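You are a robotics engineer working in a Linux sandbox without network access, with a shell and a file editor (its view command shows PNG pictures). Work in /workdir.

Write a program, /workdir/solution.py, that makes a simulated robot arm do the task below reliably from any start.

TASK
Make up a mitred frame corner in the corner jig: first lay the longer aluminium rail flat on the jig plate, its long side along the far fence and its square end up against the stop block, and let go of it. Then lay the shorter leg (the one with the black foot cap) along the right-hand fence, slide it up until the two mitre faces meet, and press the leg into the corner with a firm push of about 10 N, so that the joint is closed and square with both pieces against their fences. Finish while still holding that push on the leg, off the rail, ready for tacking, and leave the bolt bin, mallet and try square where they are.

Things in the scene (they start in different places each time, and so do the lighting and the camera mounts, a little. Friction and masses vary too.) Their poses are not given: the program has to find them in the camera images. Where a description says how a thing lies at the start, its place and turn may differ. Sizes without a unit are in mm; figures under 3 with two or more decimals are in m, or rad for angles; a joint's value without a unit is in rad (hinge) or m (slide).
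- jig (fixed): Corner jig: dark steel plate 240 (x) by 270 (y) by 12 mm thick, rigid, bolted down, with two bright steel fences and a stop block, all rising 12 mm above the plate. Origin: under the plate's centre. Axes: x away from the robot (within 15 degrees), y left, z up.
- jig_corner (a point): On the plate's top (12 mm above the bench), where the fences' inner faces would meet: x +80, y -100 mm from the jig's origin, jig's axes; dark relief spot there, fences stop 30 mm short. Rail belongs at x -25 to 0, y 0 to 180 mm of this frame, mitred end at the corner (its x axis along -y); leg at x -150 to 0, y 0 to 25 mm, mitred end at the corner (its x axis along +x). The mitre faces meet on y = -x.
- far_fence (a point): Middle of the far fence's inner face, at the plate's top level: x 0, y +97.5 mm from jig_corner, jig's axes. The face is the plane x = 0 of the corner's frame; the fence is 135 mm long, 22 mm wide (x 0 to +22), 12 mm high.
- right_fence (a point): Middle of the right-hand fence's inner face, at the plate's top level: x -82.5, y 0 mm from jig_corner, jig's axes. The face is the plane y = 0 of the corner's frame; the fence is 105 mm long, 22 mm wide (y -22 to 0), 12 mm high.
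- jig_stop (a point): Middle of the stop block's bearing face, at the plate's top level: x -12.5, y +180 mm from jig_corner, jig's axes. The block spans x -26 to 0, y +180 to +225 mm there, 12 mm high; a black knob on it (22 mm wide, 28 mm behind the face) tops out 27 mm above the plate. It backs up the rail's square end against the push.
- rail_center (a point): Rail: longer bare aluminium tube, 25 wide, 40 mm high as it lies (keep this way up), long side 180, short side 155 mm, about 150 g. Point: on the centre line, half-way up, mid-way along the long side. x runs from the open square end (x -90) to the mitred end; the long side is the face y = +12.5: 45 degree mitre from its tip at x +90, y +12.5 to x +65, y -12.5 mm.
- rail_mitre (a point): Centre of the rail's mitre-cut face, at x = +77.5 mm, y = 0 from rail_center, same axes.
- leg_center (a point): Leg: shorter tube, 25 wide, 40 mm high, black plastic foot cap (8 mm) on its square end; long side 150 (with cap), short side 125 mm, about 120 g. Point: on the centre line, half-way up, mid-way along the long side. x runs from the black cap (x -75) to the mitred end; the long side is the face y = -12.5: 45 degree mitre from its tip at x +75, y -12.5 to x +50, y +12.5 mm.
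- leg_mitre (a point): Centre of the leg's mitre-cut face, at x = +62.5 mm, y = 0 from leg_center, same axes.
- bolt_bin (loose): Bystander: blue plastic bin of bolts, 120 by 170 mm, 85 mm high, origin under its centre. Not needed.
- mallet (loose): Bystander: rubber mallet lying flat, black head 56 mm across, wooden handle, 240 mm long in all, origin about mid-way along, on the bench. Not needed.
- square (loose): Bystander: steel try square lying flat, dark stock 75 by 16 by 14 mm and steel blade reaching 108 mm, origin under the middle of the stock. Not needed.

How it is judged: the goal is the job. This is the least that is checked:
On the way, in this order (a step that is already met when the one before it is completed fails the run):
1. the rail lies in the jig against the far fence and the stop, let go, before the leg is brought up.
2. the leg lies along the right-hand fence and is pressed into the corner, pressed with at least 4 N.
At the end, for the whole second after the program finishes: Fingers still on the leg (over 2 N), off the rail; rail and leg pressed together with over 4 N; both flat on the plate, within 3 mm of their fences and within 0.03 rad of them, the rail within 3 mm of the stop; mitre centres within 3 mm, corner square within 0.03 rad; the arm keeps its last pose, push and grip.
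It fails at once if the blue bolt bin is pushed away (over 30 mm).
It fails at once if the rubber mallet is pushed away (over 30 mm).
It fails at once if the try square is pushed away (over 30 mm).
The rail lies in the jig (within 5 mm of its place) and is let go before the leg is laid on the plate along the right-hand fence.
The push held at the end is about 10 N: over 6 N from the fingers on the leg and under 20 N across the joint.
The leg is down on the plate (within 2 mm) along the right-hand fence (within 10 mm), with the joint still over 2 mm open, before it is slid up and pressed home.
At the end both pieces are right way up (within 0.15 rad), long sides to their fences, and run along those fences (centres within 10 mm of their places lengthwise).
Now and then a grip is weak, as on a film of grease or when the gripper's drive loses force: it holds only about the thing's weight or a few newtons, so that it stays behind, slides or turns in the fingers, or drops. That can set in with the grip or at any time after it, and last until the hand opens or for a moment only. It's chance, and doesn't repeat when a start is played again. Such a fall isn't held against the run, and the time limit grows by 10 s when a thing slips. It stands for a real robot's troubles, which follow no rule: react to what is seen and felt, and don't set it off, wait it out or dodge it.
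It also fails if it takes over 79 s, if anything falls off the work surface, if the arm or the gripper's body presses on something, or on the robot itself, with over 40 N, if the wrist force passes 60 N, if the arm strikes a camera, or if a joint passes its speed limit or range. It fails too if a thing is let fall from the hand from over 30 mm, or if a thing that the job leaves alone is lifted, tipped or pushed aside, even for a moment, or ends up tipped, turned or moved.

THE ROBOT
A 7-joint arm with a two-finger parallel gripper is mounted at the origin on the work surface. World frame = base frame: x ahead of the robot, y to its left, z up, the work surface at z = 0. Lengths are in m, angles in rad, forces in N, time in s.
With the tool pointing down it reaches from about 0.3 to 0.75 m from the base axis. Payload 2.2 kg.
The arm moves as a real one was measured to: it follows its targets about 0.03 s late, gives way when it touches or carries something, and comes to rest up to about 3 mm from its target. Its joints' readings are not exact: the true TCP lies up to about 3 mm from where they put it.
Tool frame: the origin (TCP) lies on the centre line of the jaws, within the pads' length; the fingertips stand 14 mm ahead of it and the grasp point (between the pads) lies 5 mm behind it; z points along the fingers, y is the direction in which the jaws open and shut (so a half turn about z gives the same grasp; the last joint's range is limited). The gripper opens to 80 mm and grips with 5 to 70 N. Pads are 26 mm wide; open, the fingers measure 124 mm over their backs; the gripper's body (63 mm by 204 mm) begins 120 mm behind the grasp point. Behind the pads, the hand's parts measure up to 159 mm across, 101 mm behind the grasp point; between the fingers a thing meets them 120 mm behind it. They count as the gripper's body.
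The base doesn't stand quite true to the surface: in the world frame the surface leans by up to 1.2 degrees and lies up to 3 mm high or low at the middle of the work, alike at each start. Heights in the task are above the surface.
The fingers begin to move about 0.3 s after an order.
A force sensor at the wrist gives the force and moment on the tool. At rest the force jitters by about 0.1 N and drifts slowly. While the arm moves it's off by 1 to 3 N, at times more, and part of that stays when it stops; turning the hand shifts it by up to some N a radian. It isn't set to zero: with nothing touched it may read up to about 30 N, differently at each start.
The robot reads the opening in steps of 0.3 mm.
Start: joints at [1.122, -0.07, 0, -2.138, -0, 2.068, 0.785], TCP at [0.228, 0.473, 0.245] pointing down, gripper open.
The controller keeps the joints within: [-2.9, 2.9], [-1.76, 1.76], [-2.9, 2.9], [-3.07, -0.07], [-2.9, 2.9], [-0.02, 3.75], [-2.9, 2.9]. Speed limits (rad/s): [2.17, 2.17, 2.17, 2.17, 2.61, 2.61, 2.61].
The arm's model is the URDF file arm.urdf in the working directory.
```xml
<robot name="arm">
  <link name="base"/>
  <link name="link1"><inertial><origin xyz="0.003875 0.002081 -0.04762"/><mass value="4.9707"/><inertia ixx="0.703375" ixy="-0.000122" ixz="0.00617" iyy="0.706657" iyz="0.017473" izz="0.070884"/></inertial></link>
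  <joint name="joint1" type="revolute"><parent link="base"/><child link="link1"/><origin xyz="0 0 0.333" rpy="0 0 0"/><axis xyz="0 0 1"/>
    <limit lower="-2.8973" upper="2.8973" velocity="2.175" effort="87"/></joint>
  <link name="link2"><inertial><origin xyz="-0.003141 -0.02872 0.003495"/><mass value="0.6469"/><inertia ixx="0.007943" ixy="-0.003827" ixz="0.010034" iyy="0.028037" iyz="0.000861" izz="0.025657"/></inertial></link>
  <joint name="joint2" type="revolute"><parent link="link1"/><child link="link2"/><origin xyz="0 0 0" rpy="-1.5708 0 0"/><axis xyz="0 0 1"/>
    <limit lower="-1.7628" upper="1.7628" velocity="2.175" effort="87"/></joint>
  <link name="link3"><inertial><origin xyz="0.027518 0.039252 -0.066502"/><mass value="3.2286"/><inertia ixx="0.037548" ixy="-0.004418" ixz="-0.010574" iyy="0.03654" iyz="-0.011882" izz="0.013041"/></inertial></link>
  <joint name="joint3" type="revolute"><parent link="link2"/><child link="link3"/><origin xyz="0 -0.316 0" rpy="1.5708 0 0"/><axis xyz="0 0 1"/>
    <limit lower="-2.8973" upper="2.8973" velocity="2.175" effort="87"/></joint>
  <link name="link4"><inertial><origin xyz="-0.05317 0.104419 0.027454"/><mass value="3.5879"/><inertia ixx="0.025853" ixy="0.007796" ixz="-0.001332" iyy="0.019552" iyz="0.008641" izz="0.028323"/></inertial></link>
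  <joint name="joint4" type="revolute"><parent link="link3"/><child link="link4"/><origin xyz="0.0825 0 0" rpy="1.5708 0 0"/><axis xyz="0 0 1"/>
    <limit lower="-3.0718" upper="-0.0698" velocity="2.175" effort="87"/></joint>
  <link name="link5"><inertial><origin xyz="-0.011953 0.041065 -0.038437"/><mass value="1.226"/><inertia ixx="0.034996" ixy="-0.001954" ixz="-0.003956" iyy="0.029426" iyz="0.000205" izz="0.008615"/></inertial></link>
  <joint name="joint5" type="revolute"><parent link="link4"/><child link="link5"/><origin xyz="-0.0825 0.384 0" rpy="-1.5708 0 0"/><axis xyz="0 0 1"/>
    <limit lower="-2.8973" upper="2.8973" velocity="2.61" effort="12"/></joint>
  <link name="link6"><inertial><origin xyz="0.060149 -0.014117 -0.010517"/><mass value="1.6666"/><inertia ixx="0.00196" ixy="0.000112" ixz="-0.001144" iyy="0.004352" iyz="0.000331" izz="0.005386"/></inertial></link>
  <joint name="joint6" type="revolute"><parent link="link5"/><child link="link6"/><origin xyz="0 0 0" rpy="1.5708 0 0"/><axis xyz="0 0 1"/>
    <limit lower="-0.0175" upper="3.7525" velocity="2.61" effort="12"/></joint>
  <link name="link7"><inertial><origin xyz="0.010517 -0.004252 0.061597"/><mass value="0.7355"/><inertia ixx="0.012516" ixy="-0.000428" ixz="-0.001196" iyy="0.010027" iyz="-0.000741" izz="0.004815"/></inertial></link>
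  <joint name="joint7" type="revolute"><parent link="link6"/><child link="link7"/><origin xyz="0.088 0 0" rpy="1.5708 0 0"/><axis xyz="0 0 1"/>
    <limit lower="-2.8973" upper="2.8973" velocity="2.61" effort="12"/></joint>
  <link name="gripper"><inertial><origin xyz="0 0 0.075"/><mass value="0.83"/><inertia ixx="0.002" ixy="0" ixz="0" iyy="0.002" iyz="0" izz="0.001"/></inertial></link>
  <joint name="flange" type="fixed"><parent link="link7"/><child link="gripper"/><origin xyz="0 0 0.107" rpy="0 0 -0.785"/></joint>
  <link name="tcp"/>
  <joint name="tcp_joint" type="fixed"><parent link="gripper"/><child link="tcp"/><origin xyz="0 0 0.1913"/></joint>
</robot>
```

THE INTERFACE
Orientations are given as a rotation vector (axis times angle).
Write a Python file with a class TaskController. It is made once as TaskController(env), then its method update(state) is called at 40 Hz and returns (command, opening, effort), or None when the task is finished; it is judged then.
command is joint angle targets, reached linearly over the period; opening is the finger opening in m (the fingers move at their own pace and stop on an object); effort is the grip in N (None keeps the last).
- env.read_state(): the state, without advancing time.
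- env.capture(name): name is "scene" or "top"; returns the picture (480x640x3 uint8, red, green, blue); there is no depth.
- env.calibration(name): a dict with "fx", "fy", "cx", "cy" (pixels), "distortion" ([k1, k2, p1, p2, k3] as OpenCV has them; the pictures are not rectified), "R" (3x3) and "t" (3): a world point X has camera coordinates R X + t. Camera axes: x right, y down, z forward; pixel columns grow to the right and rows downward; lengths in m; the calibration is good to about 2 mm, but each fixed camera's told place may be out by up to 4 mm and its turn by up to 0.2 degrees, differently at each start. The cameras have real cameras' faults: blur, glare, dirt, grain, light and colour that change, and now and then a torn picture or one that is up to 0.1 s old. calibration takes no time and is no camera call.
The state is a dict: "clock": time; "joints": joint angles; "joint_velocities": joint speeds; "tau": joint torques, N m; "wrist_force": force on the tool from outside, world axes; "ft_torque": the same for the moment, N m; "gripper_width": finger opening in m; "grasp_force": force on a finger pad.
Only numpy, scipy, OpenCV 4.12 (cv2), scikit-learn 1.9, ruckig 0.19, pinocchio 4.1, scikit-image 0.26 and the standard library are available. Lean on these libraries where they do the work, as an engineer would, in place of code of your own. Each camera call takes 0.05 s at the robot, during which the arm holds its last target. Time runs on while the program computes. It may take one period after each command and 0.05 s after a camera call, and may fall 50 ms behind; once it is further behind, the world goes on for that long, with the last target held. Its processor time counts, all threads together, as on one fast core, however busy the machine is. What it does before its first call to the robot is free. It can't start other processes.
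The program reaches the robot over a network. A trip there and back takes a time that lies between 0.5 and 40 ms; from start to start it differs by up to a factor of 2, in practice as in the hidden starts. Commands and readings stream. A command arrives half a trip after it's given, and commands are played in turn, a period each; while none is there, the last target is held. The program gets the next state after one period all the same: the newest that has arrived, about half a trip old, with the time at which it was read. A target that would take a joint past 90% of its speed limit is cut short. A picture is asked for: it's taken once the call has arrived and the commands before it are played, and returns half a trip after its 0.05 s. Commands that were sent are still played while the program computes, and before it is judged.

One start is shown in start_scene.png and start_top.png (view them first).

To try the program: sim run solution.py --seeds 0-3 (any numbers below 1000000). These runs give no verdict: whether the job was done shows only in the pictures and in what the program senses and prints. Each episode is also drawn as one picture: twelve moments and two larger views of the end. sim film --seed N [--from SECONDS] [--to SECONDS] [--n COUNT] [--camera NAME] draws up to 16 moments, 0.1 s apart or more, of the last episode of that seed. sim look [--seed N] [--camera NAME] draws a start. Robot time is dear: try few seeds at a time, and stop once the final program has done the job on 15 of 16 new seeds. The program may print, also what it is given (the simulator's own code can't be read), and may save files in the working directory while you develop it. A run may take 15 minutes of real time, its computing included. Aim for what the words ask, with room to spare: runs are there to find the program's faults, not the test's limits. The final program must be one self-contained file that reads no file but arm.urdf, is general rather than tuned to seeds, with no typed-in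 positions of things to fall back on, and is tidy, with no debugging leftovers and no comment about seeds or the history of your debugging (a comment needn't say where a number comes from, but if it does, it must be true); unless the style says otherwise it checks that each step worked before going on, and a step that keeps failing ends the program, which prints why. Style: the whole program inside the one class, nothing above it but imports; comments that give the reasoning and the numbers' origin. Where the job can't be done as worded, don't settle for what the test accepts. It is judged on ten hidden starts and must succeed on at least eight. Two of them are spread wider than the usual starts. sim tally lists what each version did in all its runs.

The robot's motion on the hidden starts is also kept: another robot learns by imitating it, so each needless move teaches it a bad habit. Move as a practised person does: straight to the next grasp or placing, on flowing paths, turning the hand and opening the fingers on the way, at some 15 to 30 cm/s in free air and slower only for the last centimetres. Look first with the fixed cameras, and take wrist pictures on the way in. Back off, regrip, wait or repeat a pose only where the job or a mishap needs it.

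View /workdir/start_scene.png

View /workdir/start_top.png

```bash
cd /workdir; ls -la; sim --help; nproc; python3 --version
```

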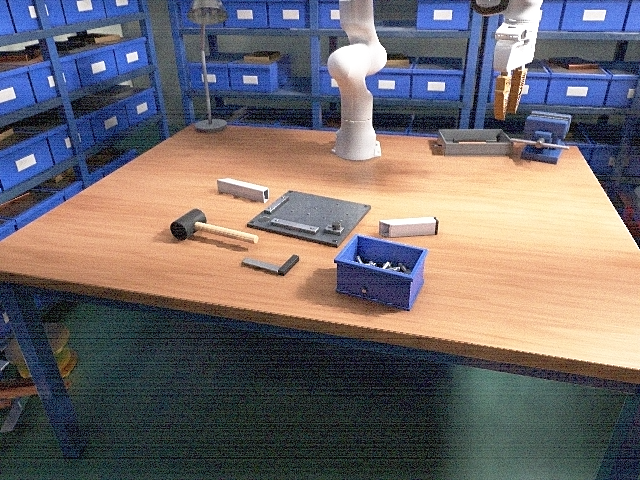

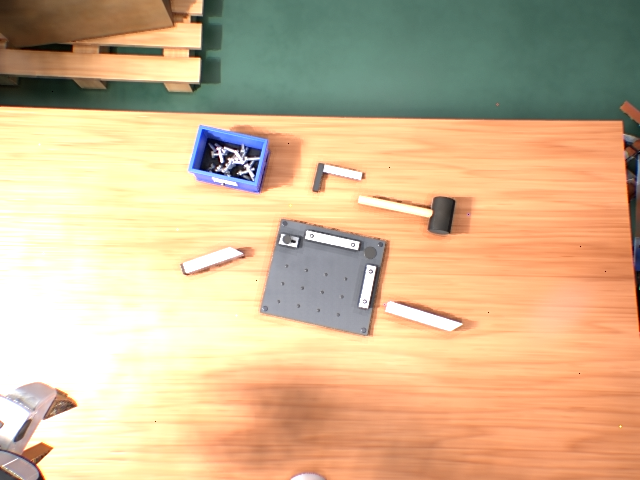

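```text
total 976
drwxr-xr-x  3 agent agent   4096 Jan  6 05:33 .
drwxr-xr-x 23 root  root    4096 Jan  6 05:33 ..
-rw-r--r--  1 agent agent   3568 Jan  1  1970 arm.urdf
drwxr-xr-x  2 agent agent   4096 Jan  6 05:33 pics
-rw-r--r--  1 agent agent 699789 Jan  1  1970 start_scene.png
-rw-r--r--  1 agent agent 280792 Jan  1  1970 start_top.png
usage: sim [-h] {run,look,film,tally} ...

positional arguments:
  {run,look,film,tally}

options:
  -h, --help            show this help message and exit
4
Python 3.13.15
```

```bash
cd /workdir; sim run --help; sim look --help; sim film --help; sim tally --help; ls pics; cat arm.urdf | head -5; python3 -c "import cv2,pinocchio,ruckig,matplotlib;print('ok')"
```

```text
usage: sim run [-h] [--seeds SEEDS] [--film] program

positional arguments:
  program

options:
  -h, --help     show this help message and exit
  --seeds SEEDS
  --film
usage: sim look [-h] [--seed SEED] [--camera CAMERA]

options:
  -h, --help       show this help message and exit
  --seed SEED
  --camera CAMERA
usage: sim film [-h] [--seed SEED] [--from START] [--to STOP] [--n N]
                [--camera CAMERA]

options:
  -h, --help       show this help message and exit
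  --seed SEED
  --from START
  --to STOP
  --n N
  --camera CAMERA
usage: sim tally [-h] [program]

positional arguments:
  program

options:
  -h, --help  show this help message and exit
<robot name="arm">
  <link name="base"/>
  <link name="link1"><inertial><origin xyz="0.003875 0.002081 -0.04762"/><mass value="4.9707"/><inertia ixx="0.703375" ixy="-0.000122" ixz="0.00617" iyy="0.706657" iyz="0.017473" izz="0.070884"/></inertial></link>
  <joint name="joint1" type="revolute"><parent link="base"/><child link="link1"/><origin xyz="0 0 0.333" rpy="0 0 0"/><axis xyz="0 0 1"/>
    <limit lower="-2.8973" upper="2.8973" velocity="2.175" effort="87"/></joint>
Traceback (most recent call last):
  File "<string>", line 1, in <module>
    import cv2,pinocchio,ruckig,matplotlib;print('ok')
    ^^^^^^^^^^^^^^^^^^^^^^^^^^^^^^^^^^^^^^
ModuleNotFoundError: No module named 'matplotlib'
```

```bash
cd /workdir; mkdir -p data; cat > grab.py <<'E'
import numpy as np, pickle, time, os
class TaskController:
    def __init__(s, env):
        s.env=env
        d={'st':env.read_state()}
        for c in('top','scene'):
            d['cal_'+c]=env.calibration(c)
            d[c]=[env.capture(c) for _ in range(4)]
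        d['st2']=env.read_state()
        n=len([f for f in os.listdir('data') if f.startswith('g')])
        pickle.dump(d,open(f'data/g{n:02d}.pkl','wb'))
        print(n,d['st'],d['cal_top'],d['cal_scene'],d['st2']['clock'])
    def update(s,st): return None
E
time sim run grab.py --seeds 0-1; ls data pics
```

```text
seed 0: ran (1.88 s)
  peaks (forces smoothed over 0.04 s; joint_speed as a share of its limit): {'wrist_N': 0.02, 'joint_speed': 0.0}
  printed:
    0 {'clock': 0.0, 'joints': array([ 1.12179978e+00, -7.09441291e-02, -3.04019431e-06, -2.14069939e+00,
            1.53822629e-05,  2.06800323e+00,  7.85002608e-01]), 'joint_velocities': array([-0.00278246, -0.00080636, -0.00231684, -0.00057166,  0.00106013,
            0.00456083,  0.00056611]), 'tau': array([ -0.10157672, -28.24967226,  -0.15919882,  23.67590218,
             0.54869968,   2.70503385,   0.10181215]), 'wrist_force': array([  6.7638628,  13.2411885, -22.1943664]), 'ft_torque': array([ 0.30829279, -0.39238604, -0.14185481]), 'grasp_force': 0.0, 'gripper_width': 0.08063999999999999} {'fx': 500.2, 'fy': 500.2, 'cx': 316.6, 'cy': 238.5, 'distortion': array([0.069, 0.   , 0.   , 0.   , 0.   ]), 'R': array([[-0.00588606, -0.99998027, -0.00219255],
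           [-0.9865325 ,  0.00616528, -0.16344913],
           [ 0.16345942,  0.00120095, -0.98654933]]), 't': array([-0.00651743,  0.61282238,  1.15014828])} {'fx': 486.76, 'fy': 486.76, 'cx': 316.42, 'cy': 217.2, 'distortion': array([0., 0., 0., 0., 0.]), 'R': array([[-0.28245087,  0.95921117,  0.0116379 ],
           [ 0.46079338,  0.14630658, -0.87536498],
           [-0.84136256, -0.24188494, -0.48332258]]), 't': array([ 0.1637899 , -0.24732054,  1.82305076])} 0.575
seed 1: ran (1.91 s)
  peaks (forces smoothed over 0.04 s; joint_speed as a share of its limit): {'wrist_N': 0.02, 'joint_speed': 0.0}
  printed:
    1 {'clock': 0.0, 'joints': array([ 1.12180135e+00, -7.09426897e-02, -5.23058524e-06, -2.14070096e+00,
            1.58259482e-05,  2.06800738e+00,  7.84999503e-01]), 'joint_velocities': array([-0.00237623,  0.0002253 ,  0.00298314,  0.00183154,  0.00140884,
            0.00245221,  0.00136198]), 'tau': array([ -0.09807089, -28.22358551,  -0.14665796,  23.70695555,
             0.57193743,   2.71505299,   0.10140371]), 'wrist_force': array([  2.0384267 , -12.45135017,  -5.71848053]), 'ft_torque': array([-0.13132757,  0.046504  , -0.16262126]), 'grasp_force': 0.0, 'gripper_width': 0.08063999999999999} {'fx': 500.2, 'fy': 500.2, 'cx': 316.6, 'cy': 238.5, 'distortion': array([0.069, 0.   , 0.   , 0.   , 0.   ]), 'R': array([[-0.02031173, -0.9997762 , -0.00591553],
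           [-0.98519686,  0.02102218, -0.17013294],
           [ 0.17021922,  0.00237227, -0.98540336]]), 't': array([0.01331336, 0.60891769, 1.17167782])} {'fx': 486.76, 'fy': 486.76, 'cx': 316.42, 'cy': 217.2, 'distortion': array([0., 0., 0., 0., 0.]), 'R': array([[-0.25767128,  0.96616468,  0.01145942],
           [ 0.44748989,  0.12983785, -0.8848135 ],
           [-0.85636342, -0.22286306, -0.46580441]]), 't': array([ 0.14396002, -0.242057  ,  1.81092486])} 0.6
2 run
data:
g00.pkl
g01.pkl

pics:

real	0m8.363s
user	0m0.045s
sys	0m0.008s
```

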